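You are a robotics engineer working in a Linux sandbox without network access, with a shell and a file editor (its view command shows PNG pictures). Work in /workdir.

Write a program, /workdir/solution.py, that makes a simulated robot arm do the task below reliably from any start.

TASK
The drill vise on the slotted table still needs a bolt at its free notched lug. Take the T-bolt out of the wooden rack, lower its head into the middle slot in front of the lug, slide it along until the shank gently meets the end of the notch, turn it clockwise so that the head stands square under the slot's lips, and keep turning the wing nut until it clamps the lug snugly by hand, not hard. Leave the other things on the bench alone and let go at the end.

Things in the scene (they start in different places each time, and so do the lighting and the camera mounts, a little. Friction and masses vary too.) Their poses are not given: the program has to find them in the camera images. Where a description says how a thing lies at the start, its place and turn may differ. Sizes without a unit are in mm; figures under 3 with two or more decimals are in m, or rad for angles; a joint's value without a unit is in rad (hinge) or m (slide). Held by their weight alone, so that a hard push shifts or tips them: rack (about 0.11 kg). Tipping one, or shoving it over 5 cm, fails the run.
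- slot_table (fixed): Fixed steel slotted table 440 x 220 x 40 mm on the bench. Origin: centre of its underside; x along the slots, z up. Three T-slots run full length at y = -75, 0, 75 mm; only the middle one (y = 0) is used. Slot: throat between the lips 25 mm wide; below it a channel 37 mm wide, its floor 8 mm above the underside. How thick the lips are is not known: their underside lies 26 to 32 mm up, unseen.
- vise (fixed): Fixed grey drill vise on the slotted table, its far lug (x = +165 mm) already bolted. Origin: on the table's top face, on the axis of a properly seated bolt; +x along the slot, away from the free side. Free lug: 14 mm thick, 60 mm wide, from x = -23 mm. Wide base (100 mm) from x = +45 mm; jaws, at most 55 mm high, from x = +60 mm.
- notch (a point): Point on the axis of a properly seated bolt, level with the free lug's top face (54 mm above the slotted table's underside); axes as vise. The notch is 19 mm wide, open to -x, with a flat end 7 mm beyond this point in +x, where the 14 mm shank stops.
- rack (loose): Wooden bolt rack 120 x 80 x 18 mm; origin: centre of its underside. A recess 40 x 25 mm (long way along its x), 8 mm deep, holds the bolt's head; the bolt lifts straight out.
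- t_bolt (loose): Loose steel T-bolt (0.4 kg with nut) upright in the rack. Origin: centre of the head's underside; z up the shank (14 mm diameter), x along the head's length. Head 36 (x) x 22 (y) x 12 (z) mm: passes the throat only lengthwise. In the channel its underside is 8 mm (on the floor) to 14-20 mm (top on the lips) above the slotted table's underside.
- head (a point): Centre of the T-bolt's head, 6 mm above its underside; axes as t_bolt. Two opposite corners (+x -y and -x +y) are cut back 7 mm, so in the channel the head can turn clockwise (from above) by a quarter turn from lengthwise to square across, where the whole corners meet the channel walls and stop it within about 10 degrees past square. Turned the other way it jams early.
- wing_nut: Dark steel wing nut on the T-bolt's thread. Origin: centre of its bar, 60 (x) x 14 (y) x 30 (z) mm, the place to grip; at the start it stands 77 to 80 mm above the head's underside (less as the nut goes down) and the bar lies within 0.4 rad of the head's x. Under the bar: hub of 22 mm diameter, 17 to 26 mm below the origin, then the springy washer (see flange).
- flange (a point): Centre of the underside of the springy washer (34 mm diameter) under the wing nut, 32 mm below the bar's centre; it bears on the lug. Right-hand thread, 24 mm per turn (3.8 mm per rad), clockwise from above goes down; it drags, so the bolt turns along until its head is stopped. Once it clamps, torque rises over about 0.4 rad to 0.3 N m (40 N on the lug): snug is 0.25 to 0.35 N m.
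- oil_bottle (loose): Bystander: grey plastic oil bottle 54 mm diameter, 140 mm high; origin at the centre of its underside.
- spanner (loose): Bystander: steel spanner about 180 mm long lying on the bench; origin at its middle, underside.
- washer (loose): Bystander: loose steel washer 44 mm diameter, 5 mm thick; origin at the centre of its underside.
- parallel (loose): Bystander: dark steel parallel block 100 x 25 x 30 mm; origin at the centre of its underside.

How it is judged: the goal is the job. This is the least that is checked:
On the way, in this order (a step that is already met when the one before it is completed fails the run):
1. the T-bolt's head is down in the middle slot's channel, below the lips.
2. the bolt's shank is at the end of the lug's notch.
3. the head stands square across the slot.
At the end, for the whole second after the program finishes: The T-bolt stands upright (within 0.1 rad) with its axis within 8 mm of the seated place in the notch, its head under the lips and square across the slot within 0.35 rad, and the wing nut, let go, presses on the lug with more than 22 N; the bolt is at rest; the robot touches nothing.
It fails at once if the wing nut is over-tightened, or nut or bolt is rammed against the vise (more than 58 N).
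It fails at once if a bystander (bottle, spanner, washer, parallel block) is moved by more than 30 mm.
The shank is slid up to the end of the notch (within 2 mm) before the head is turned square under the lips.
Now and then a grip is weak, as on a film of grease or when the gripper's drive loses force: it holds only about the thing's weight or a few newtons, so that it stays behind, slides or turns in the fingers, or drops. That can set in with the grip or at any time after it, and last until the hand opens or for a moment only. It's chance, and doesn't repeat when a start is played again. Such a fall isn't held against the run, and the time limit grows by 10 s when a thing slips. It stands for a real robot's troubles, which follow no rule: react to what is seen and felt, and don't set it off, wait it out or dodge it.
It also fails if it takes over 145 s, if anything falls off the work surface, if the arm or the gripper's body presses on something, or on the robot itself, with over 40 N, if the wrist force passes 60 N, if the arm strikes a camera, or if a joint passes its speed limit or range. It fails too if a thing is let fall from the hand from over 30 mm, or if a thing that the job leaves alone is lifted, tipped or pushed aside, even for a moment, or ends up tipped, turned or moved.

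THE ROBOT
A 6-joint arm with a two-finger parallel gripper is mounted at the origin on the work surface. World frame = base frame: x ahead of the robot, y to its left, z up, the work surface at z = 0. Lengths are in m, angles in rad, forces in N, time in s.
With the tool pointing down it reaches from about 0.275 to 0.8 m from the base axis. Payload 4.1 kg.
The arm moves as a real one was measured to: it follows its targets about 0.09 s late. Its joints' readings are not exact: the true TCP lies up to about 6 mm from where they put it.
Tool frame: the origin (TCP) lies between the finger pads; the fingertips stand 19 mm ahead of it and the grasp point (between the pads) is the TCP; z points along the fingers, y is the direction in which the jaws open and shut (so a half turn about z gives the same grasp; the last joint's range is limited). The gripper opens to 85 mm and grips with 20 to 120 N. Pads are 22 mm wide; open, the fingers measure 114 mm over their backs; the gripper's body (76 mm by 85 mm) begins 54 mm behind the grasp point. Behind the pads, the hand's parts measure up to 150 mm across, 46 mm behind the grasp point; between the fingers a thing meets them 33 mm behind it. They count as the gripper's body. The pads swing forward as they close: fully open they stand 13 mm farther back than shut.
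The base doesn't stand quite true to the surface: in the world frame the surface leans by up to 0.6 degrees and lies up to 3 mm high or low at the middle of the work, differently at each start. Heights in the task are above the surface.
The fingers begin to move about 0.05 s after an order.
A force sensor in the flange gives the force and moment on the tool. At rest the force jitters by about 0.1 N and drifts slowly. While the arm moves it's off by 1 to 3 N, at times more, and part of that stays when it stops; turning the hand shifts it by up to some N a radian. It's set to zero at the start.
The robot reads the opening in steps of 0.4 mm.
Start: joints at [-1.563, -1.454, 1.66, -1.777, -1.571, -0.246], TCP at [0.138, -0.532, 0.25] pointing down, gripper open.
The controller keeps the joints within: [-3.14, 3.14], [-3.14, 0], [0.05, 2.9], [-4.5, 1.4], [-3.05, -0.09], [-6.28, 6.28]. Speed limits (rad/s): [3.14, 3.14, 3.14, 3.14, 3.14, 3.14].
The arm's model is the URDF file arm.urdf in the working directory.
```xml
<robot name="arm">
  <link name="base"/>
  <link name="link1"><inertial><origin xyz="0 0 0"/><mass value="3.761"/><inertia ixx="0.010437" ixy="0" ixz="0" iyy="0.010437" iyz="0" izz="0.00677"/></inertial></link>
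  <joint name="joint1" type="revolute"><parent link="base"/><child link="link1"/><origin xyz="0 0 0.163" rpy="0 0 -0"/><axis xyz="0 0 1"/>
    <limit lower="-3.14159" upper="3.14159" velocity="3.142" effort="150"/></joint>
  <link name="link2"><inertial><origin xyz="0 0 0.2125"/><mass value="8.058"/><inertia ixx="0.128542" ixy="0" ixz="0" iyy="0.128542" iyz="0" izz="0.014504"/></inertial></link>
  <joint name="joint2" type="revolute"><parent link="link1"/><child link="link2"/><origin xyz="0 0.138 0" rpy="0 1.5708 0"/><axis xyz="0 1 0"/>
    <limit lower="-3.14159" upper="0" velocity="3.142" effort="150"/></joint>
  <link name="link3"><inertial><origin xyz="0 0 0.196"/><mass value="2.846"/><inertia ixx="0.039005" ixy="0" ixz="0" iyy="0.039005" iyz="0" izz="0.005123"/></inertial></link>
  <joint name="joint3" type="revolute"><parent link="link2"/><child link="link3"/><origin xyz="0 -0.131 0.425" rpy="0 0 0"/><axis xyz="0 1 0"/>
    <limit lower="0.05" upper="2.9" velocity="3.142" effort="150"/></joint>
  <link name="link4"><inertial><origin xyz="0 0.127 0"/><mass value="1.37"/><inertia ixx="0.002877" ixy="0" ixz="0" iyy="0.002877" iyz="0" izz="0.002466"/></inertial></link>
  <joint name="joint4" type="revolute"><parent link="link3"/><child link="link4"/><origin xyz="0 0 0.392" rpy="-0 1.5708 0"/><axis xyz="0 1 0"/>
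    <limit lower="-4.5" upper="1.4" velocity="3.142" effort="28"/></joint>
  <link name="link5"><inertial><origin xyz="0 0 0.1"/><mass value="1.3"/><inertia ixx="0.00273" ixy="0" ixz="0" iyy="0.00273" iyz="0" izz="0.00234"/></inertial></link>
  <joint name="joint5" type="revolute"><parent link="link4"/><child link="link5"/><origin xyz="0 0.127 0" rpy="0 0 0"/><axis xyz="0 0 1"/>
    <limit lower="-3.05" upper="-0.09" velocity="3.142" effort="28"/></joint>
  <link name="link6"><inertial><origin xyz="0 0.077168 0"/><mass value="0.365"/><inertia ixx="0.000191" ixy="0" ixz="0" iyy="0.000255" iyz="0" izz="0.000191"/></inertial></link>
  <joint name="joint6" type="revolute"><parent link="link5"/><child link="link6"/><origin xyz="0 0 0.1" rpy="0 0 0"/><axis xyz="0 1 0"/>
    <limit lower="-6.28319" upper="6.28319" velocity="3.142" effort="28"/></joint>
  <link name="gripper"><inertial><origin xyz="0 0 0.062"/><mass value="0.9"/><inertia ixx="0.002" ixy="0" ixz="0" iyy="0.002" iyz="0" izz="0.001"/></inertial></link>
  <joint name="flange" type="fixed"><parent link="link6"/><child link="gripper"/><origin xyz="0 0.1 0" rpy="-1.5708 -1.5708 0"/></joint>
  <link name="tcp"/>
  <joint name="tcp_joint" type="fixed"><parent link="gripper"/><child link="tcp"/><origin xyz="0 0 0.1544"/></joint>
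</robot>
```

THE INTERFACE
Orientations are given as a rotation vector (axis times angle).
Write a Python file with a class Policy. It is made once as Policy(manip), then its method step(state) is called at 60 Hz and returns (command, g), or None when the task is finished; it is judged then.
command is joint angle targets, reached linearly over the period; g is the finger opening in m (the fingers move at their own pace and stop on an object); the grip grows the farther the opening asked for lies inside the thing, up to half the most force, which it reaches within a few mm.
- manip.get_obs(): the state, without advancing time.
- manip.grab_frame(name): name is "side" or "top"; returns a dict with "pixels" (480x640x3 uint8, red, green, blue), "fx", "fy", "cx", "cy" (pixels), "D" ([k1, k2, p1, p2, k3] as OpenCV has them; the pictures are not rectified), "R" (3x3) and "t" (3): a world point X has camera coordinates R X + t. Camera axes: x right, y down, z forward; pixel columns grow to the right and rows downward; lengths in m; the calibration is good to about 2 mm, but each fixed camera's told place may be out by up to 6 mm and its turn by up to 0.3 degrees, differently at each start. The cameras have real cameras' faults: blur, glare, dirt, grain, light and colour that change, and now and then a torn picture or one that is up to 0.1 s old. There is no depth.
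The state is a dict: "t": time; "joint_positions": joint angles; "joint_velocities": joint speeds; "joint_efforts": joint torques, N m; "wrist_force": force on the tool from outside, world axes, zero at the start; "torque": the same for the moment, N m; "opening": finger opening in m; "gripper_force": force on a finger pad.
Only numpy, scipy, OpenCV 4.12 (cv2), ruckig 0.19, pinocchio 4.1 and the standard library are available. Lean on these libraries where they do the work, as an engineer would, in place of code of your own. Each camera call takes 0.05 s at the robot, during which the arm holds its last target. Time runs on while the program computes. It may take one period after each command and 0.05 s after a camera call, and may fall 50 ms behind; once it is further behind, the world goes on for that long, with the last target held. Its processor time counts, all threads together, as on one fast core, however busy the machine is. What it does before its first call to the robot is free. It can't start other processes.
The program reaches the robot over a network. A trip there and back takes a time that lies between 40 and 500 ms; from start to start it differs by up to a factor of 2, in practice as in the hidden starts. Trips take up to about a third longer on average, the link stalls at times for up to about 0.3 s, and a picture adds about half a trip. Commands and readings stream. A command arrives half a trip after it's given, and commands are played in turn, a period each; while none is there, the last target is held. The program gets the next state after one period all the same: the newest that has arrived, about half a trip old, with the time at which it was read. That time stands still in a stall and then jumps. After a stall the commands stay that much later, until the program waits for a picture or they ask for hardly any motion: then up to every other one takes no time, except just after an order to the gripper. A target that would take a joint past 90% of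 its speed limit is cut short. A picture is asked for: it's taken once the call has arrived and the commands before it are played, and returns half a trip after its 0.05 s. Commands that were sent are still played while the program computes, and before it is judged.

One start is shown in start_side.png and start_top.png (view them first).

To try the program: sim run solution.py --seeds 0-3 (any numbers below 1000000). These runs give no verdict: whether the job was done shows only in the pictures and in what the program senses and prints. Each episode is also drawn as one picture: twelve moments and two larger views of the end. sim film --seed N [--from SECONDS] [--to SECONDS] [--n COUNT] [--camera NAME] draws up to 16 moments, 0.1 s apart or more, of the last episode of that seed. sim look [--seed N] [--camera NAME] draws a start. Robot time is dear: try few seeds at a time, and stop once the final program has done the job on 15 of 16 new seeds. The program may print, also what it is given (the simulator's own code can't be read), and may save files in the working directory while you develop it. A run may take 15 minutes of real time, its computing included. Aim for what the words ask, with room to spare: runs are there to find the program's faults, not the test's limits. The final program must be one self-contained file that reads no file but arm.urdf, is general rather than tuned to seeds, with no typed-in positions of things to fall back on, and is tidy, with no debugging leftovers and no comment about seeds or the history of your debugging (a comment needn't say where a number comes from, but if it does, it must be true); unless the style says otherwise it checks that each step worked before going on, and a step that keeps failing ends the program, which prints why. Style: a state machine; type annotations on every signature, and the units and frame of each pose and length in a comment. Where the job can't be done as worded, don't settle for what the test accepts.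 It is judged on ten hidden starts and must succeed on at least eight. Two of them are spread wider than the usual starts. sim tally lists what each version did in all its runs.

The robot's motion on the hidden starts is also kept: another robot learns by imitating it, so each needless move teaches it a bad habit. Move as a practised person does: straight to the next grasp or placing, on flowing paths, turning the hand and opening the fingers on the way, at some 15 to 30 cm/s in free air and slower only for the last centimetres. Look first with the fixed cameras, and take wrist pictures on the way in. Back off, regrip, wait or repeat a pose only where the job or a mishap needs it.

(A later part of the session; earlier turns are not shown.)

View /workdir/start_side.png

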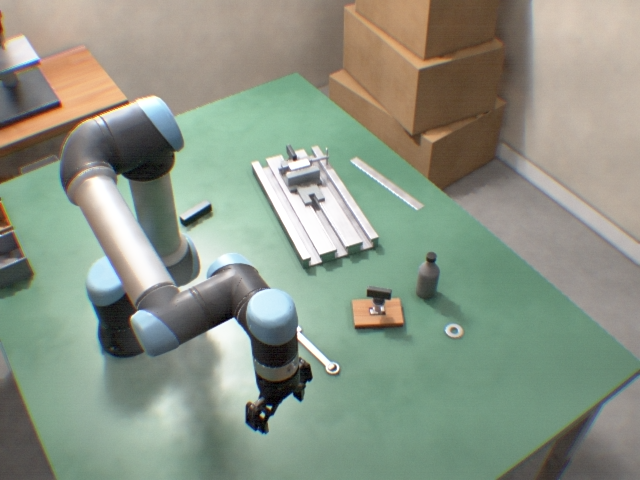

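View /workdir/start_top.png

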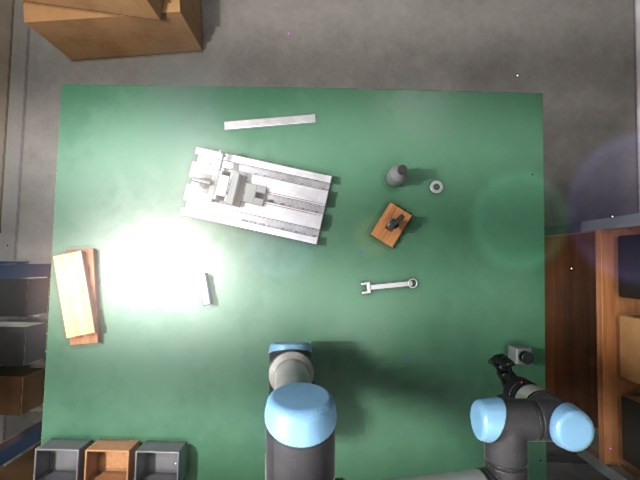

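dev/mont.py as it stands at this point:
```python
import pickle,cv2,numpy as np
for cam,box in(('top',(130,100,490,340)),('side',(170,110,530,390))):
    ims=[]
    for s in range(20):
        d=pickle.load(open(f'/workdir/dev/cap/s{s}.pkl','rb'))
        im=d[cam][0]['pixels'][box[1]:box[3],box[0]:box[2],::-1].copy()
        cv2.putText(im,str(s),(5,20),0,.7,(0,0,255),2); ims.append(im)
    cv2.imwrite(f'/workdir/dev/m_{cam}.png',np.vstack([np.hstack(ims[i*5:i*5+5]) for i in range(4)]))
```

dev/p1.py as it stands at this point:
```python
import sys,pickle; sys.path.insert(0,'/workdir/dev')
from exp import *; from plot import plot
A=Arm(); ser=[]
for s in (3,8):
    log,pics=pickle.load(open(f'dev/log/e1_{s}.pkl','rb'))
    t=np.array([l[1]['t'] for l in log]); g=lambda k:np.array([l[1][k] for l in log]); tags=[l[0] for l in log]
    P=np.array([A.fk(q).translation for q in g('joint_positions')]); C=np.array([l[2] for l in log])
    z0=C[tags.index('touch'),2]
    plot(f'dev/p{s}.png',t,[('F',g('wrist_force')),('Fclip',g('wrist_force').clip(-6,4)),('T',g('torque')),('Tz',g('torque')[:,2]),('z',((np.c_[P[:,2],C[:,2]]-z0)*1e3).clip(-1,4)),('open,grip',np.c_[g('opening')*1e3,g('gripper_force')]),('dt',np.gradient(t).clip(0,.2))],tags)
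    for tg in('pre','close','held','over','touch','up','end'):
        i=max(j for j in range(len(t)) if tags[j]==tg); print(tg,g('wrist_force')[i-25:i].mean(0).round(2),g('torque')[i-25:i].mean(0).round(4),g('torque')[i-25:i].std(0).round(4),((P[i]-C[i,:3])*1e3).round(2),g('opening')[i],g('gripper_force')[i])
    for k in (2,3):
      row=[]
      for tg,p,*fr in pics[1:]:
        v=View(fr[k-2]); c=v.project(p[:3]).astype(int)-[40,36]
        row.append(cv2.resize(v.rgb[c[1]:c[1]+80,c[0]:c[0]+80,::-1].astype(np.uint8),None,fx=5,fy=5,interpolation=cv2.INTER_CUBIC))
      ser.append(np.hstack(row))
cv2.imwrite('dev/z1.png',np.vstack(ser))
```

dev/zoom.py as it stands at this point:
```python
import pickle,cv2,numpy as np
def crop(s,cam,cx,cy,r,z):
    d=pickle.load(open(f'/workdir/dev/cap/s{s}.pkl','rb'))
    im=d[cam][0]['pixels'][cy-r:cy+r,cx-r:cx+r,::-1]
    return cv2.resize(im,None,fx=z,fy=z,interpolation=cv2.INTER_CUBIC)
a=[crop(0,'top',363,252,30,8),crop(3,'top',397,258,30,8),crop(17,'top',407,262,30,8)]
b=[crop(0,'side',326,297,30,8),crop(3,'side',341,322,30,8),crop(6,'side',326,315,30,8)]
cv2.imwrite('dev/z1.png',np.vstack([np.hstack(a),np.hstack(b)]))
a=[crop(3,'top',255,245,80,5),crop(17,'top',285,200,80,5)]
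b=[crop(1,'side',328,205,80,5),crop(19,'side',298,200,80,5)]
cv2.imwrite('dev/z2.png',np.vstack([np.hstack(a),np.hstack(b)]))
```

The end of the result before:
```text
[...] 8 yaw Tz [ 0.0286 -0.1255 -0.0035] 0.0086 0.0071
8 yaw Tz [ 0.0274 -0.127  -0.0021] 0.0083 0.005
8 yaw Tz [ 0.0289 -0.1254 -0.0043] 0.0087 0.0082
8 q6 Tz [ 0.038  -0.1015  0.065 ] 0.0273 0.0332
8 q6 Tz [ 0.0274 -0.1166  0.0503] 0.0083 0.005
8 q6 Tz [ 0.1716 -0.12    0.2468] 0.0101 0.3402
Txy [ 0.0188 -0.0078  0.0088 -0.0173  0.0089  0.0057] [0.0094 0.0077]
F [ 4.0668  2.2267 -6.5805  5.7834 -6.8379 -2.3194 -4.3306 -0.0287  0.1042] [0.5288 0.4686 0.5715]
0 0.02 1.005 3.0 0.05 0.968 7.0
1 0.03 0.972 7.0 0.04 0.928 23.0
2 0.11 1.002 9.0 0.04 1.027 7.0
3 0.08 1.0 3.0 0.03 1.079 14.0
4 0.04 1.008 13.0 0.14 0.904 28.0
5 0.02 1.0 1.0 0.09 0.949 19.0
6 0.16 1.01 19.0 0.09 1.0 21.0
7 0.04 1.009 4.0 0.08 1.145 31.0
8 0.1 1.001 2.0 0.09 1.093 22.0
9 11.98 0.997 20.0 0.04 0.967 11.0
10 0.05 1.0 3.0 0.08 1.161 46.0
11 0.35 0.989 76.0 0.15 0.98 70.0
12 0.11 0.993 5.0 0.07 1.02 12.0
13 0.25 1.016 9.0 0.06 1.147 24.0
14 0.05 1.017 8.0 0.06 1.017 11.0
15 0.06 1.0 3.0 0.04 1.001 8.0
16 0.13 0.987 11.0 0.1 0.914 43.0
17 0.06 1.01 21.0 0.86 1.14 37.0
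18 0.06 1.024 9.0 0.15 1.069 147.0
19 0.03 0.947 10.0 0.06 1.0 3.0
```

```bash
cd /workdir; cat > dev/a_vision.py <<'E'
"""Bolt the drill vise's free lug down with the T-bolt from the rack.

Units are m, rad, N and s; only the arguments of box() and disc() are in mm.
Two frames, both with z up:
  robot frame  the arm's base frame, as its joint readings give it;
  scene frame  the same as the cameras give it, with z = 0 on the bench.
They differ by some mm. Belief tracks the difference from pictures and touches.
A "pose" is [x, y, z, yaw], yaw being anticlockwise from above.
"""
from __future__ import annotations

import enum
import itertools
import math
from collections import deque
from dataclasses import dataclass
from typing import Any, Callable, Generator, Sequence

import cv2
import numpy as np
import pinocchio as pin
import ruckig
from scipy import fft, ndimage
from scipy.spatial.transform import Rotation

cv2.setNumThreads(1)

Array = np.ndarray
MM = 1e-3
UP = np.array([0.0, 0.0, 1.0])

# Heights above the bench, m.
TABLE_TOP = 40 * MM
CHANNEL_FLOOR = 8 * MM
LUG_TOP = 54 * MM
RECESS_FLOOR = 10 * MM
# Along the bolt, m.
NUT_HEIGHT = 78.5 * MM  # head's underside to the bar's centre, with the bar in line with the head
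FLANGE_DROP = 32 * MM  # bar's centre to the flange
PITCH = 24 * MM / math.tau  # per rad


class Failure(Exception):
    """The job can't go on; the message says why."""


def rot_z(yaw: float | Array) -> Array:
    """Rotation matrix, or a stack of them, about the vertical."""
    return Rotation.from_rotvec(np.multiply.outer(yaw, UP)).as_matrix()


def heading(yaw: float) -> Array:
    """Level unit vector."""
    return np.array([math.cos(yaw), math.sin(yaw), 0.0])


def nearest_half_turn(yaw: float, near: float) -> float:
    """The yaw, give or take half turns, that is closest to `near`."""
    return yaw + math.pi * round((near - yaw) / math.pi)


# ---------------------------------------------------------------- shapes


class Prism:
    """Convex solid: an anticlockwise outline in x, y swept along z (its own frame, m)."""

    def __init__(self, outline: Array, bottom: float, top: float, drawn: bool = True) -> None:
        self.sides = len(outline)
        self.drawn = drawn  # False: it only hides what is behind it
        self.corners = np.vstack([np.c_[outline, np.full(self.sides, z)] for z in (bottom, top)])
        edge = np.roll(outline, -1, 0) - outline
        out = np.c_[edge[:, 1], -edge[:, 0]] / np.linalg.norm(edge, axis=1, keepdims=True)
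        self.normals = np.vstack([np.c_[out, np.zeros(self.sides)], UP, -UP])
        self.offsets = np.r_[(out * outline).sum(1), top, -bottom]

    def edges(self, eye: Array) -> list[Array]:
        """End points of the edges that show from `eye` (own frame, m)."""
        n, facing = self.sides, self.normals @ eye > self.offsets
        pairs = []
        for i in range(n):
            j = (i + 1) % n
            if facing[i] or facing[n]:
                pairs.append([n + i, n + j])
            if facing[i] or facing[n + 1]:
                pairs.append([i, j])
            if facing[i] != facing[j] or (facing[i] and n == 4):
                pairs.append([j, n + j])
        return [self.corners[pair] for pair in pairs]


def box(x0: float, x1: float, y0: float, y1: float, z0: float, z1: float, drawn: bool = True) -> Prism:
    """Box between these bounds, mm."""
    return Prism(np.array([[x0, y0], [x1, y0], [x1, y1], [x0, y1]]) * MM, z0 * MM, z1 * MM, drawn)


def disc(diameter: float, z0: float, z1: float, drawn: bool = True) -> Prism:
    """Cylinder about z, mm."""
    angle = np.arange(12) * math.tau / 12
    return Prism(np.c_[np.cos(angle), np.sin(angle)] * diameter / 2 * MM, z0 * MM, z1 * MM, drawn)


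# Each in the frame that the task gives it. Sizes that it doesn't give were measured in pictures.
TABLE = [box(-220, 220, y0, y1, 8, 40) for y0, y1 in ((-110, -87.5), (-62.5, -12.5), (12.5, 62.5), (87.5, 110))]
VISE = [  # but with z from the bench
    box(-23, 7, 9.5, 30, 40, 54), box(-23, 7, -30, -9.5, 40, 54), box(7, 45, -30, 30, 40, 54),
    box(45, 60, -50, 50, 40, 54), box(60, 142, -50, 50, 40, 54, drawn=False), box(60, 88, -48, 48, 54, 89),
    box(89, 116, -30, 30, 70, 93), box(119, 142, -44, 44, 54, 86), box(135, 195, -7, 7, 71, 101),
]
RACK = box(-60, 60, -40, 40, 0, 18)
RECESS = box(-20, 20, -12.5, 12.5, 17.9, 18)
BOTTLE = [disc(54, 0, 100), disc(24, 122, 140)]
HEAD = Prism(np.array([[-18, -11], [11, -11], [18, -4], [18, 11], [-11, 11], [-18, 4]]) * MM, 0, 12 * MM)
SHANK = disc(14, 12, 48)
WASHER = disc(34, -32, -26)
HUB = disc(22, -26, -15)
NUT = [box(-30, 30, -7, 7, -15, 15), WASHER]
# The bar as it looks with its rounded edges: its section, swept along the nut's x by BAR_AXES.
BAR = Prism(np.array([[6, 12], [4, 14], [-4, 14], [-6, 12], [-6, -12], [-4, -14], [4, -14], [6, -12]]) * MM,
            -28.5 * MM, 28.5 * MM)
BAR_AXES = np.array([[0.0, 0.0, 1.0], [1.0, 0.0, 0.0], [0.0, 1.0, 0.0]])
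FINGERS = [box(-11, 11, 7, 15, -19, 35), box(-11, 11, -15, -7, -19, 35)]  # about the TCP, shut on the bar

Part = tuple[Prism, Array, Array]  # a solid, its rotation and its origin (scene frame, m)


def bolt_parts(nut: Array, bar_axes: Array, twist: float) -> list[Part]:
    """The bolt from head to bar. `nut` is the bar's centre (scene frame, m); `twist` its turn from the head."""
    head_axes = bar_axes @ rot_z(-twist)
    head = nut - bar_axes[:, 2] * nut_height(twist)
    return [(HEAD, head_axes, head), (SHANK, head_axes, head), (WASHER, head_axes, nut), (HUB, head_axes, nut),
            (BAR, bar_axes @ BAR_AXES, nut)]


def nut_height(twist: float) -> float:
    """Head's underside to the bar's centre, m, with the bar turned `twist` anticlockwise from the head."""
    return NUT_HEIGHT + PITCH * twist


# ---------------------------------------------------------------- pictures

RUN = 4  # points in a stretch of edge over which the picture's gradient is averaged
CELL = 4 * MM  # of the plan: the bench within reach, as seen from straight above (scene frame)
PLAN_X, PLAN_Y = np.meshgrid(0.05 + CELL * np.arange(240), -0.72 + CELL * np.arange(360))
PLAN_YAWS = np.radians(np.arange(0.0, 180.0, 3.0))


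class View:
    """One picture with its calibration."""

    def __init__(self, frame: dict[str, Any]) -> None:
        self.axes = np.array(frame["R"])
        self.eye = -self.axes.T @ np.array(frame["t"])  # scene frame, m
        self.focal = np.array([frame["fx"], frame["fy"]])
        self.centre = np.array([frame["cx"], frame["cy"]])
        self.distortion = np.array(frame["D"])
        red, green, blue = cv2.split(frame["pixels"].astype(np.float32))
        self.image = cv2.merge([(red + green + blue) / 3, red - green, green - blue])
        self.soft = blurred(self.image, 0.7)
        self.slopes = gradients(self.soft)
        self.grain = float(np.median(np.abs(self.slopes[0][::4, ::4]))) + 0.3

    def project(self, points: Array) -> Array:
        """Pixels of points (scene frame, m). Unlike cv2.projectPoints it spends no time on Jacobians."""
        local = (points - self.eye) @ self.axes.T
        x, y = local[..., 0] / local[..., 2], local[..., 1] / local[..., 2]
        k1, k2, p1, p2, k3 = self.distortion
        r2 = np.minimum(x * x + y * y, 1.3)
        radial = 1 + r2 * (k1 + r2 * (k2 + r2 * k3))
        u = x * radial + 2 * p1 * x * y + p2 * (r2 + 2 * x * x)
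        v = y * radial + 2 * p2 * x * y + p1 * (r2 + 2 * y * y)
        return (np.stack([u, v], -1) * self.focal + self.centre).astype(np.float32)

    def across(self, point: Array) -> Array:
        """Two unit vectors square to the line of sight to a point: level, and upward (scene frame)."""
        back = (self.eye - point) / np.linalg.norm(self.eye - point)
        level = np.cross(UP, back) / np.linalg.norm(np.cross(UP, back))
        return np.array([level, np.cross(back, level)])

    def plan(self, height: float) -> Array:
        """The picture laid out on the plan at this height above the bench, m."""
        pixels = self.project(np.dstack([PLAN_X, PLAN_Y, np.full_like(PLAN_X, height)]))
        return cv2.remap(self.soft, pixels, None, cv2.INTER_LINEAR, borderMode=cv2.BORDER_REPLICATE)

    def edge_strength(self, runs: Array) -> Array:
        """How well each set of edge runs (sets x runs x RUN x 3, scene frame, m) lies on the picture's edges."""
        pixels = self.project(runs)
        along = pixels[:, :, -1] - pixels[:, :, 0]
        length = np.linalg.norm(along, axis=-1) + 1e-6
        gx, gy = (sum(cv2.remap(slope, pixels[:, :, i], None, cv2.INTER_LINEAR) for i in range(RUN)) / RUN
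                  for slope in self.slopes)
        contrast = np.linalg.norm(gx * along[..., 1:] - gy * along[..., :1], axis=-1) / length
        return (np.log1p(contrast / (3 * self.grain)) * length).sum(1) / length.sum(1)


def blurred(image: Array, sigma: float) -> Array:
    return cv2.GaussianBlur(image, (0, 0), sigma, borderType=cv2.BORDER_REPLICATE)


def gradients(image: Array) -> tuple[Array, Array]:
    return cv2.Sobel(image, cv2.CV_32F, 1, 0, scale=1 / 8), cv2.Sobel(image, cv2.CV_32F, 0, 1, scale=1 / 8)


def visible_runs(solids: Sequence[Prism], eye: Array, spacing: float) -> Array:
    """Runs of points `spacing` apart along the edges that nothing hides from `eye` (the solids' frame, m)."""
    stretches, owners = [], []
    for index, solid in enumerate(solids):
        for start, end in solid.edges(eye) if solid.drawn else []:
            count = RUN * max(1, round(np.linalg.norm(end - start) / spacing / RUN))
            stretches.append(start + np.outer((np.arange(count) + 0.5) / count, end - start))
            owners += [index] * count
    points, owner = np.vstack(stretches), np.array(owners)
    hidden = np.zeros(len(points), bool)
    for index, solid in enumerate(solids):
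        rate = (eye - points) @ solid.normals.T
        cross = (solid.offsets + 0.2 * MM - points @ solid.normals.T) / np.where(rate == 0, 1e-9, rate)
        enters, leaves = np.where(rate < 0, cross, 0).max(1).clip(0), np.where(rate >= 0, cross, 1).min(1)
        hidden |= (enters < leaves) & (owner != index)
    return points.reshape(-1, RUN, 3)[hidden.reshape(-1, RUN).sum(1) <= 1]


def edge_scorer(view: View, solids: Sequence[Prism], near: Array, spacing: float) -> Callable[[Array], Array]:
    """A function that scores poses of the solids close to the pose `near` (scene frame)."""
    runs = visible_runs(solids, (view.eye - near[:3]) @ rot_z(near[3]), spacing)

    def score(poses: Array) -> Array:
        points = runs.reshape(-1, 3) @ rot_z(poses[:, 3]).transpose(0, 2, 1) + poses[:, None, :3]
        return view.edge_strength(points.reshape(len(poses), *runs.shape))

    return score


def pose_grid(pose: Array, shifts: Sequence[float], turns: Sequence[float]) -> Array:
    """The pose with every combination of shifts in x and y (m) and turns."""
    return pose + np.array(list(itertools.product(shifts, shifts, [0.0], turns)))


def fit_edges(view: View, solids: Sequence[Prism], guess: Array, reach: float, spacing: float) -> tuple[Array, float]:
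    """Best pose (scene frame) within about `reach` (m) of the guess, and its score."""
    score = edge_scorer(view, solids, guess, spacing)
    trials = pose_grid(guess, np.linspace(-reach, reach, 7), [-0.025, 0.0, 0.025])
    pose, value = trials[np.argmax(score(trials))], 0.0
    for step in (1.0, 1.0, 0.5, 0.5, 0.25, 0.25, 0.125):
        trials = pose_grid(pose, np.array([-2, 0, 2]) * MM * step, np.array([-0.01, 0, 0.01]) * step)
        scores = score(trials)
        pose, value = trials[np.argmax(scores)], float(scores.max())
    return pose, value


class Patch:
    """A small piece of a picture, to be compared with drawings of parts whose faces may have any colour."""

    SIZE = 64  # pixels
    FINE = 4  # drawn points per pixel, each way
    FACES = 9  # colours per part

    def __init__(self, view: View, about: Array, backdrop: View | None = None) -> None:
        """`about` is its middle (scene frame, m); `backdrop` shows the same place without the parts."""
        self.view = view
        limit = np.array(view.image.shape[1::-1]) - self.SIZE
        self.corner = np.clip(np.round(view.project(about)).astype(int) - self.SIZE // 2, 0, limit)
        window = np.s_[self.corner[1]:self.corner[1] + self.SIZE, self.corner[0]:self.corner[0] + self.SIZE]
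        self.image = view.soft[window] * [1, 3, 3]
        self.backdrop = np.zeros_like(self.image) if backdrop is None else backdrop.soft[window] / 100

    def draw(self, parts: Sequence[Part]) -> Array:
        """Which face shows at each drawn point (0: none); later parts hide earlier ones."""
        faces = np.zeros((self.SIZE * self.FINE,) * 2, np.uint8)
        for index, (solid, axes, origin) in enumerate(parts):
            pixels = self.view.project(solid.corners @ axes.T + origin) - self.corner
            points = np.round(((pixels + 0.5) * self.FINE - 0.5) * 16).astype(np.int32)
            n, first = solid.sides, 1 + index * self.FACES
            facing = solid.normals @ ((self.view.eye - origin) @ axes) > solid.offsets
            for i in np.flatnonzero(facing[:n]):
                j = (i + 1) % n
                face = first + 1 + int(i if n < self.FACES else i // 3)
                cv2.fillConvexPoly(faces, points[[i, j, n + j, n + i]], face, cv2.LINE_8, 4)
            if facing[n:].any():
                cv2.fillConvexPoly(faces, points[n:] if facing[n] else points[:n], first, cv2.LINE_8, 4)
        return faces

    def shrunk(self, drawing: Array) -> Array:
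        """A drawing as the camera would blur it."""
        small = cv2.resize(drawing.astype(np.float32), (self.SIZE, self.SIZE), interpolation=cv2.INTER_AREA)
        return blurred(small, 0.95)

    def silhouette(self, parts: Sequence[Part]) -> Array:
        return self.shrunk(self.draw(parts) > 0)

    def layers(self, parts: Sequence[Part], used: Array, where: Array) -> Array:
        """For the pixels `where`: the share of each of the `used` faces, and the backdrop that shows."""
        faces = self.draw(parts)
        shares = [self.shrunk(faces == face)[where] for face in used]
        return np.column_stack([*shares, self.backdrop[where] * shares[0][:, None]])

    def fit(self, model: Callable[[Array], list[Part]], start: Array, steps: Array,
            focus: Sequence[Part]) -> tuple[Array, float]:
        """The model's parameters that explain the pixels about `focus` best, and the share left unexplained."""
        where = ndimage.binary_dilation(self.silhouette(focus) > 0.5, iterations=3)
        if where.sum() < 50:
            return start, 1.0
        seen, values = self.image[where], np.array(start, float)
        used = np.union1d([0], self.draw(model(values))[np.kron(where, np.ones((self.FINE,) * 2, bool))])
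        weight, error = np.ones((len(seen), 1)), np.zeros(1)
        for _ in range(8):
            layers = self.layers(model(values), used, where)
            for _ in range(2):
                solver = np.linalg.solve(layers.T @ (layers * weight) + 1e-3 * np.eye(layers.shape[1]),
                                         (layers * weight).T)
                colours = solver @ seen
                residual = seen - layers @ colours
                error = (residual ** 2).sum(1, keepdims=True)
                weight = 1 / (1 + error / (2.25 * np.median(error) + 1e-6))
            columns = []
            for step in np.diag(steps):
                change = (self.layers(model(values + step), used, where)
                          - self.layers(model(values - step), used, where)) @ colours / 2
                columns.append(((change - layers @ (solver @ change)) * np.sqrt(weight)).ravel())
            move = np.linalg.lstsq(np.column_stack(columns), (residual * np.sqrt(weight)).ravel(), rcond=None)[0]
            values += np.clip(1.3 * move, -1.5, 1.5) * steps
            if np.abs(move).max() < 0.05:
                break
        return values, float(np.median(error) / (seen.var(0).sum() + 1e-6))


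# ---------------------------------------------------------------- finding things


@dataclass
class Bolt:
    """The T-bolt standing upright."""

    nut: Array  # pose of the bar's centre, scene frame
    twist: float  # bar's yaw less the head's


@dataclass
class Scene:
    table: Array  # pose, scene frame, x towards the vise
    seat: Array  # pose of a seated bolt's axis at the bench, scene frame, x towards the vise
    rack: Array  # pose, scene frame
    bottle: Array  # position of its underside, scene frame, m
    bolt: Bolt
    views: dict[str, View]  # the first pictures, their cameras shifted to agree about the table
    side_at_rack: Array  # further shift of the side camera that makes them agree about the bolt, m


class Surveyor:
    """Finds the things on the bench in a top and a side picture."""

    def __init__(self) -> None:
        x, y = ((grid - grid[0, 0] + span / 2) % span - span / 2
                for grid, span in ((PLAN_X, PLAN_X.shape[1] * CELL), (PLAN_Y, PLAN_Y.shape[0] * CELL)))
        tables, racks = [], []
        for yaw in PLAN_YAWS:
            u = np.abs(x * math.cos(yaw) + y * math.sin(yaw)) / MM
            v = np.abs(y * math.cos(yaw) - x * math.sin(yaw)) / MM
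            lines = ((12.5, 0.5), (62.5, 0.5), (87.5, 0.7), (110, 1.5))
            long = sum(weight * np.exp(-(v - at) ** 2 / 32) for at, weight in lines) * (u < 220)
            ends = 2 * np.exp(-(u - 220) ** 2 / 32) * (v < 110)
            beyond = ((np.abs(v - 130) < 10) & (u < 220)) | ((np.abs(u - 244) < 16) & (v < 110))
            tables.append((ends - long + 0.35 * beyond) * np.exp(2j * yaw))
            inside = (u < 60) & (v < 40)
            around = (u < 80) & (v < 60) & ~inside
            racks.append(inside / inside.sum() - 2 * around / around.sum())
        self.table_filters, self.rack_filters = (
            np.conj(fft.fft2(np.array(bank, np.complex64))) for bank in (tables, racks))

    @staticmethod
    def peak(scores: Array) -> Array:
        """Pose (scene frame) of the best score in a yaws x plan stack."""
        turn, row, column = np.unravel_index(np.argmax(scores), scores.shape)
        return np.array([PLAN_X[row, column], PLAN_Y[row, column], 0.0, PLAN_YAWS[turn]])

    def table_scores(self, view: View) -> Array:
        """How well the picture's edge directions match the table's, for every pose on the plan."""
        gx, gy = gradients(blurred(view.plan(TABLE_TOP), 0.7))
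        slope = gx + 1j * gy
        directions = (slope ** 2).sum(2) / ((np.abs(slope) ** 2).sum(2) + (2 * view.grain) ** 2)
        return fft.ifft2(fft.fft2(directions.astype(np.complex64)) * self.table_filters).real

    def find_table(self, top: View, side: View) -> Array:
        """The table's pose (scene frame). Shifts both cameras so that they agree about it."""
        top_scores, side_scores = self.table_scores(top), self.table_scores(side)
        slack = np.ones((9, 9), np.uint8)  # the cameras can disagree by four cells
        guess = self.peak(top_scores + np.array([cv2.dilate(layer, slack) for layer in side_scores]))
        from_top, top_score = fit_edges(top, TABLE, guess, 12 * MM, 8 * MM)
        from_side, side_score = fit_edges(side, TABLE, from_top, 21 * MM, 8 * MM)
        if min(top_score, side_score) < 0.7 or abs(from_top[3] - from_side[3]) > 0.025:
            raise Failure("the cameras don't agree on a slotted table")
        level = side.across(from_top[:3])[0]  # the side camera is good across its line of sight, poor along it
        table = from_top + 0.25 * (from_side - from_top)
        table[:3] += 0.15 * level * (level @ (from_side - from_top)[:3])
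        top.eye += (table - from_top)[:3]
        side.eye += (table - from_side)[:3]
        return table

    @staticmethod
    def find_seat(views: Sequence[View], table: Array) -> Array:
        """The vise's pose on the table's middle slot (scene frame)."""
        poses, scores = [], []
        for yaw in (table[3], table[3] - math.pi):
            line = np.array([[*(table[:3] + x * heading(yaw)), yaw] for x in np.arange(-130, 100) * MM])
            poses.append(line)
            scores.append(sum(edge_scorer(view, VISE, line[130], 3 * MM)(line) for view in views))
        best, other = np.argsort([-score.max() for score in scores])
        if scores[best].max() < 1.1 * scores[other].max():
            raise Failure("the vise doesn't show on the table")
        return poses[best][np.argmax(scores[best])]

    def find_rack(self, top: View) -> Array:
        """The rack's pose (scene frame): a red-brown oblong with plain bench all round."""
        redness = top.plan(18 * MM)[..., 1]
        redness = redness - np.median(redness)
        scores = fft.ifft2(fft.fft2(redness) * self.rack_filters).real
        scores[:, np.hypot(PLAN_X, PLAN_Y) > 0.82] = 0
        candidates = []
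        for _ in range(3):
            guess = self.peak(scores)
            near = np.hypot(PLAN_X - guess[0], PLAN_Y - guess[1]) < 0.08
            pose, strength = fit_edges(top, [RACK], guess, 6 * MM, 3 * MM)
            candidates.append((scores[:, near].max() * strength, strength, pose))
            scores[:, near] = 0
        _, strength, pose = max(candidates, key=lambda candidate: candidate[0])
        if strength < 1.0:
            raise Failure("no rack shows on the bench")
        return pose

    @staticmethod
    def find_bottle(views: Sequence[View]) -> Array:
        """The bottle's position (scene frame, m)."""
        grid = np.column_stack([PLAN_X[::2, ::2].ravel(), PLAN_Y[::2, ::2].ravel()])
        grid = grid[np.abs(np.linalg.norm(grid, axis=1) - 0.56) < 0.32]
        poses = np.c_[grid, np.zeros((len(grid), 2))]
        middle = np.array([0.55, 0.0, 0.0, 0.0])
        poses = poses[np.argsort(-edge_scorer(views[1], BOTTLE, middle, 8 * MM)(poses))[:200]]
        return poses[0, :3]

    def survey(self, top: View, side: View, hides: Callable[[Array, Array], bool]) -> Scene:
        """`hides(eye, point)` tells whether the arm is in the way."""
        table = self.find_table(top, side)
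        seat = self.find_seat([top, side], table)
        table[3] = seat[3]
        rack = self.find_rack(top)
        nut, unexplained = fit_racked_nut(top, rack)
        if unexplained > 0.25 or abs(nut[3] - rack[3]) > 0.55:
            raise Failure("no bolt shows in the rack")
        nut[:2] = (nut[:2] + rack[:2]) / 2
        side_at_rack = np.zeros(3)
        if not hides(side.eye, nut[:3]):
            side_rack, _ = fit_edges(side, [RACK], rack, 6 * MM, 3 * MM)
            side_nut, unexplained = fit_racked_nut(side, side_rack, nut[3])
            if unexplained < 0.25 and abs(side_nut[3] - nut[3]) < 0.1:
                nut[3] = (nut[3] + side_nut[3]) / 2
                side_at_rack[:2] = (nut - side_nut)[:2]
        bolt = Bolt(nut, nut[3] - rack[3])
        return Scene(table, seat, rack, self.find_bottle([top, side]), bolt, {"top": top, "side": side}, side_at_rack)


def fit_racked_nut(view: View, rack: Array, yaw: float | None = None) -> tuple[Array, float]:
    """Pose of the nut (scene frame) on a bolt in the rack, and the share of the picture left unexplained."""
    if yaw is None:
        trials = [rack + [0, 0, RECESS_FLOOR + NUT_HEIGHT, twist] for twist in np.linspace(-0.45, 0.45, 19)]
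        yaw = max(trials, key=lambda pose: edge_scorer(view, NUT, pose, 1.5 * MM)(pose[None])[0])[3]

    def centre(values: Array) -> Array:
        return np.array([values[0], values[1], RECESS_FLOOR + nut_height(values[2] - rack[3])])

    def model(values: Array) -> list[Part]:
        stand = [(solid, rot_z(rack[3]), rack[:3]) for solid in (RACK, RECESS)]
        return stand + bolt_parts(centre(values), rot_z(values[2]), values[2] - rack[3])

    start = np.array([rack[0], rack[1], yaw])
    values, unexplained = Patch(view, centre(start)).fit(model, start, np.array([MM, MM, 0.04]), model(start)[-1:])
    return np.r_[centre(values), values[2]], unexplained


def find_held_nut(view: View, backdrop: View | None, expected: Bolt, tcp: Array,
                  rack: Array | None = None) -> Array | None:
    """A point (scene frame, m) on the line of sight to the nut in the fingers, whose TCP is near `tcp`."""
    axes, across = rot_z(expected.nut[3]), view.across(expected.nut[:3])
    stand = [] if rack is None else [(solid, rot_z(rack[3]), rack[:3]) for solid in (RACK, RECESS)]

    def model(values: Array) -> list[Part]:
        bolt = bolt_parts(expected.nut[:3] + values @ across, axes, expected.twist)
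        fingers = [(finger, axes, tcp + values @ across) for finger in FINGERS]
        far, near = fingers if (view.eye - tcp) @ axes[:, 1] < 0 else fingers[::-1]
        return stand + bolt[:4] + [far, bolt[4], near]

    # The washer is the lowest dark thing: slide a stencil of the parts' lower outline over the picture.
    patch = Patch(view, expected.nut[:3] - 25 * MM * UP, backdrop)
    dark = patch.silhouette(model(np.zeros(2))[-5:])
    rim = patch.silhouette(model(np.zeros(2))[-5:-3] + model(np.zeros(2))[-2:-1])
    stencil = (dark - blurred(dark, 2.0)) * (blurred(rim, 1.5) > 0.05)
    darkness = -np.log(patch.image[..., 0] + 20)
    reach = 10  # pixels
    scores = cv2.matchTemplate(np.pad(darkness, reach, mode="edge").astype(np.float32),
                               (stencil - (stencil != 0) * stencil[stencil != 0].mean()).astype(np.float32),
                               cv2.TM_CCORR)
    shift = np.array(cv2.minMaxLoc(scores)[3]) - reach
    per_metre = (view.project(expected.nut[:3] + 0.01 * across) - view.project(expected.nut[:3])).T / 0.01
    start = np.linalg.solve(per_metre, shift)
    values, unexplained = patch.fit(model, start, np.array([MM, MM]), model(start)[len(stand):len(stand) + 3])
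    find_held_nut.dbg = (patch, model, start, values, unexplained)
    return expected.nut[:3] + values @ across if unexplained < 0.2 else None
E
cat > dev/t8.py <<'E'
import sys,pickle,time; sys.path.insert(0,'/workdir/dev')
from a_vision import *
np.set_printoptions(precision=1,suppress=True,linewidth=200)
k=np.array([1e3,1e3,1e3,57.3]); S=Surveyor(); SC={}
for s in range(20):
    d=pickle.load(open(f'/workdir/dev/cap/s{s}.pkl','rb'))
    t=time.process_time()
    try: sc=S.survey(View(d['top'][0]),View(d['side'][0]),lambda e,p:s in(5,7,12))
    except Failure as e: print(s,e); continue
    SC[s]=sc
    print(s,sc.seat*k,sc.rack*k,sc.bolt.nut*k,'%.1f'%(sc.bolt.twist*57.3),sc.side_at_rack*1e3,sc.bottle*1e3,'%.2f'%(time.process_time()-t))
ims=[]
for s,rel in((3,11),(8,11.5)):
    log,pics=pickle.load(open(f'dev/log/e1_{s}.pkl','rb'))
    for tg,p,fs,ft in pics[2:]:
        v=View(fs); v.eye=SC[s].views['side'].eye
        t=time.process_time()
        r=find_held_nut(v,SC[s].views['side'] if tg!='held' else None,Bolt(p-[0,0,.003,0],rel/57.3),p[:3],SC[s].rack if tg=='held' else None)
        patch,model,st,val,un=find_held_nut.dbg; print(s,tg,st*1e3,val*1e3,un,time.process_time()-t)
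        im=cv2.resize(fs['pixels'][patch.corner[1]:,patch.corner[0]:,::-1][:64,:64],None,fx=8,fy=8,interpolation=cv2.INTER_CUBIC)
        f=cv2.resize((patch.draw(model(val))+8)//9,None,fx=2,fy=2,interpolation=0); im[1:,1:][(f[1:,1:]!=f[:-1,1:])|(f[1:,1:]!=f[1:,:-1])]=(0,0,255); ims.append(im)
cv2.imwrite('dev/z1.png',np.vstack([np.hstack(ims[:3]),np.hstack(ims[3:])]))
E
OMP_NUM_THREADS=1 python dev/t8.py
```

View /workdir/dev/z1.png

```text
0 [510.5 177.9   0.   75. ] [ 470.  -198.5    0.    -0.5] [ 470.8 -199.5   87.3  -17.7] -17.1 [-0.2 -0.6  0. ] [ 666. -352.    0.] 1.13
1 [651.6  89.2   0.  103.9] [ 370.5 -259.     0.    19.9] [ 371.2 -259.1   89.7   37.2] 17.3 [-2.6 -5.2  0. ] [ 762. -272.    0.] 0.86
2 [538.7 172.6   0.   77.2] [ 462.2 -284.5    0.   179.2] [ 461.8 -285.4   87.   157. ] -22.2 [0.2 1.8 0. ] [ 674. -320.    0.] 1.07
3 [470.1 119.6   0.   92.5] [ 441.  -290.5    0.    13.1] [ 440.3 -291.6   89.3   23.9] 10.8 [ 0.7 -3.5  0. ] [490. 192.   0.] 0.80
4 [629.6 149.7   0.   76.5] [387.8 683.    0.    3.5] [384.9 684.5  89.1  10.7] 7.2 [  4.3 -17.8   0. ] [ 50. 488.   0.] 0.89
5 [618.9  55.4   0.   83.2] [ 369.5 -237.     0.   174.5] [ 369.9 -237.9   88.8  178.5] 4.0 [0. 0. 0.] [ 690. -320.    0.] 0.74
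6 [517.6 186.5   0.   86.2] [ 431.2 -249.5    0.    19.4] [ 432.2 -249.5   89.9   39.9] 20.5 [-0.2 -2.5  0. ] [ 650. -296.    0.] 0.93
7 [508.  180.7   0.   81.5] [ 373.8 -242.5    0.   151.8] [ 373.2 -242.8   87.   129.4] -22.4 [0. 0. 0.] [ 690. -328.    0.] 0.73
8 [519.7  39.7   0.   98.6] [ 468.5 -426.5    0.   163. ] [ 468.4 -426.2   89.4  174.7] 11.7 [-6.6 -5.5  0. ] [ 690. -280.    0.] 0.77
9 [649.4 -16.9   0.   98.6] [ 365.8 -347.     0.   153.5] [ 365.5 -349.    89.   161.1] 7.6 [-6.6 -1.6  0. ] [602. 128.   0.] 0.86
10 [621.7 149.2   0.   78.8] [393.  691.5   0.    0.6] [392.6 689.   89.8  18.2] 17.5 [  7.2 -21.    0. ] [ 50. 424.   0.] 0.81
11 [519.4 158.3   0.   75.4] [ 431.  -216.2    0.   173. ] [ 429.7 -215.7   87.9  164.2] -8.8 [0.4 1.4 0. ] [ 658. -336.    0.] 0.79
12 [563.5  78.9   0.   80.1] [ 382.2 -186.2    0.   169.8] [ 381.9 -186.1   88.6  171.3] 1.5 [0. 0. 0.] [ 426. -128.    0.] 0.83
13 [677.1 145.7   0.   82.4] [ 523.  -309.2    0.    39.2] [ 523.1 -309.7   88.6   40.4] 1.2 [-3.  -1.1  0. ] [610. 200.   0.] 0.90
14 [633.8   9.4   0.  101.5] [ 526.8 -395.5    0.   167.2] [ 526.1 -395.1   89.3  179.3] 12.2 [-2.8 -2.6  0. ] [ 674. -320.    0.] 0.90
15 [499.1 205.2   0.   75.9] [ 457.8 -168.7    0.    26.9] [ 457.9 -169.3   88.8   31.6] 4.7 [6.9 8.  0. ] [ 634. -304.    0.] 0.99
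16 [609.2 107.5   0.   85.5] [ 458.8 -331.2    0.     9.4] [ 458.6 -331.3   88.     2. ] -7.4 [-7.5 -3.1  0. ] [ 658. -304.    0.] 0.89
17 [611.4  61.9   0.   85.9] [ 430.5 -313.2    0.     4.4] [ 430.6 -314.5   88.2    0.3] -4.1 [-1.8  0.5  0. ] [ 706. -344.    0.] 1.06
18 [592.3  29.4   0.   76.9] [ 418.  -350.5    0.     7.9] [ 418.3 -351.8   87.8   -2.3] -10.3 [-1.7  0.8  0. ] [ 674. -328.    0.] 0.92
19 [595.4 200.9   0.   76.6] [ 454.  -242.8    0.   163.1] [ 453.5 -242.9   88.7  166.5] 3.4 [ 1.9 10.2  0. ] [ 682. -304.    0.] 0.92
3 held [-0.3  4.5] [0.4 0.5] 0.038093733047054476 0.09969161999999798
3 over [ 0. -0.] [-1.1 -4.1] 0.03276187090099403 0.09297275399999805
3 touch [ 0. -0.] [-1.5 -3.8] 0.029896646876380422 0.0985970579999993
8 held [-1.1  8.7] [-1.   7.4] 0.040127729062205166 0.08167218899999895
8 over [-2.5  5.1] [-0.7  2.5] 0.027877476501051535 0.0719649550000021
8 touch [-2.5  5.1] [-0.6  1.9] 0.025882567036591052 0.07209200500000179
```

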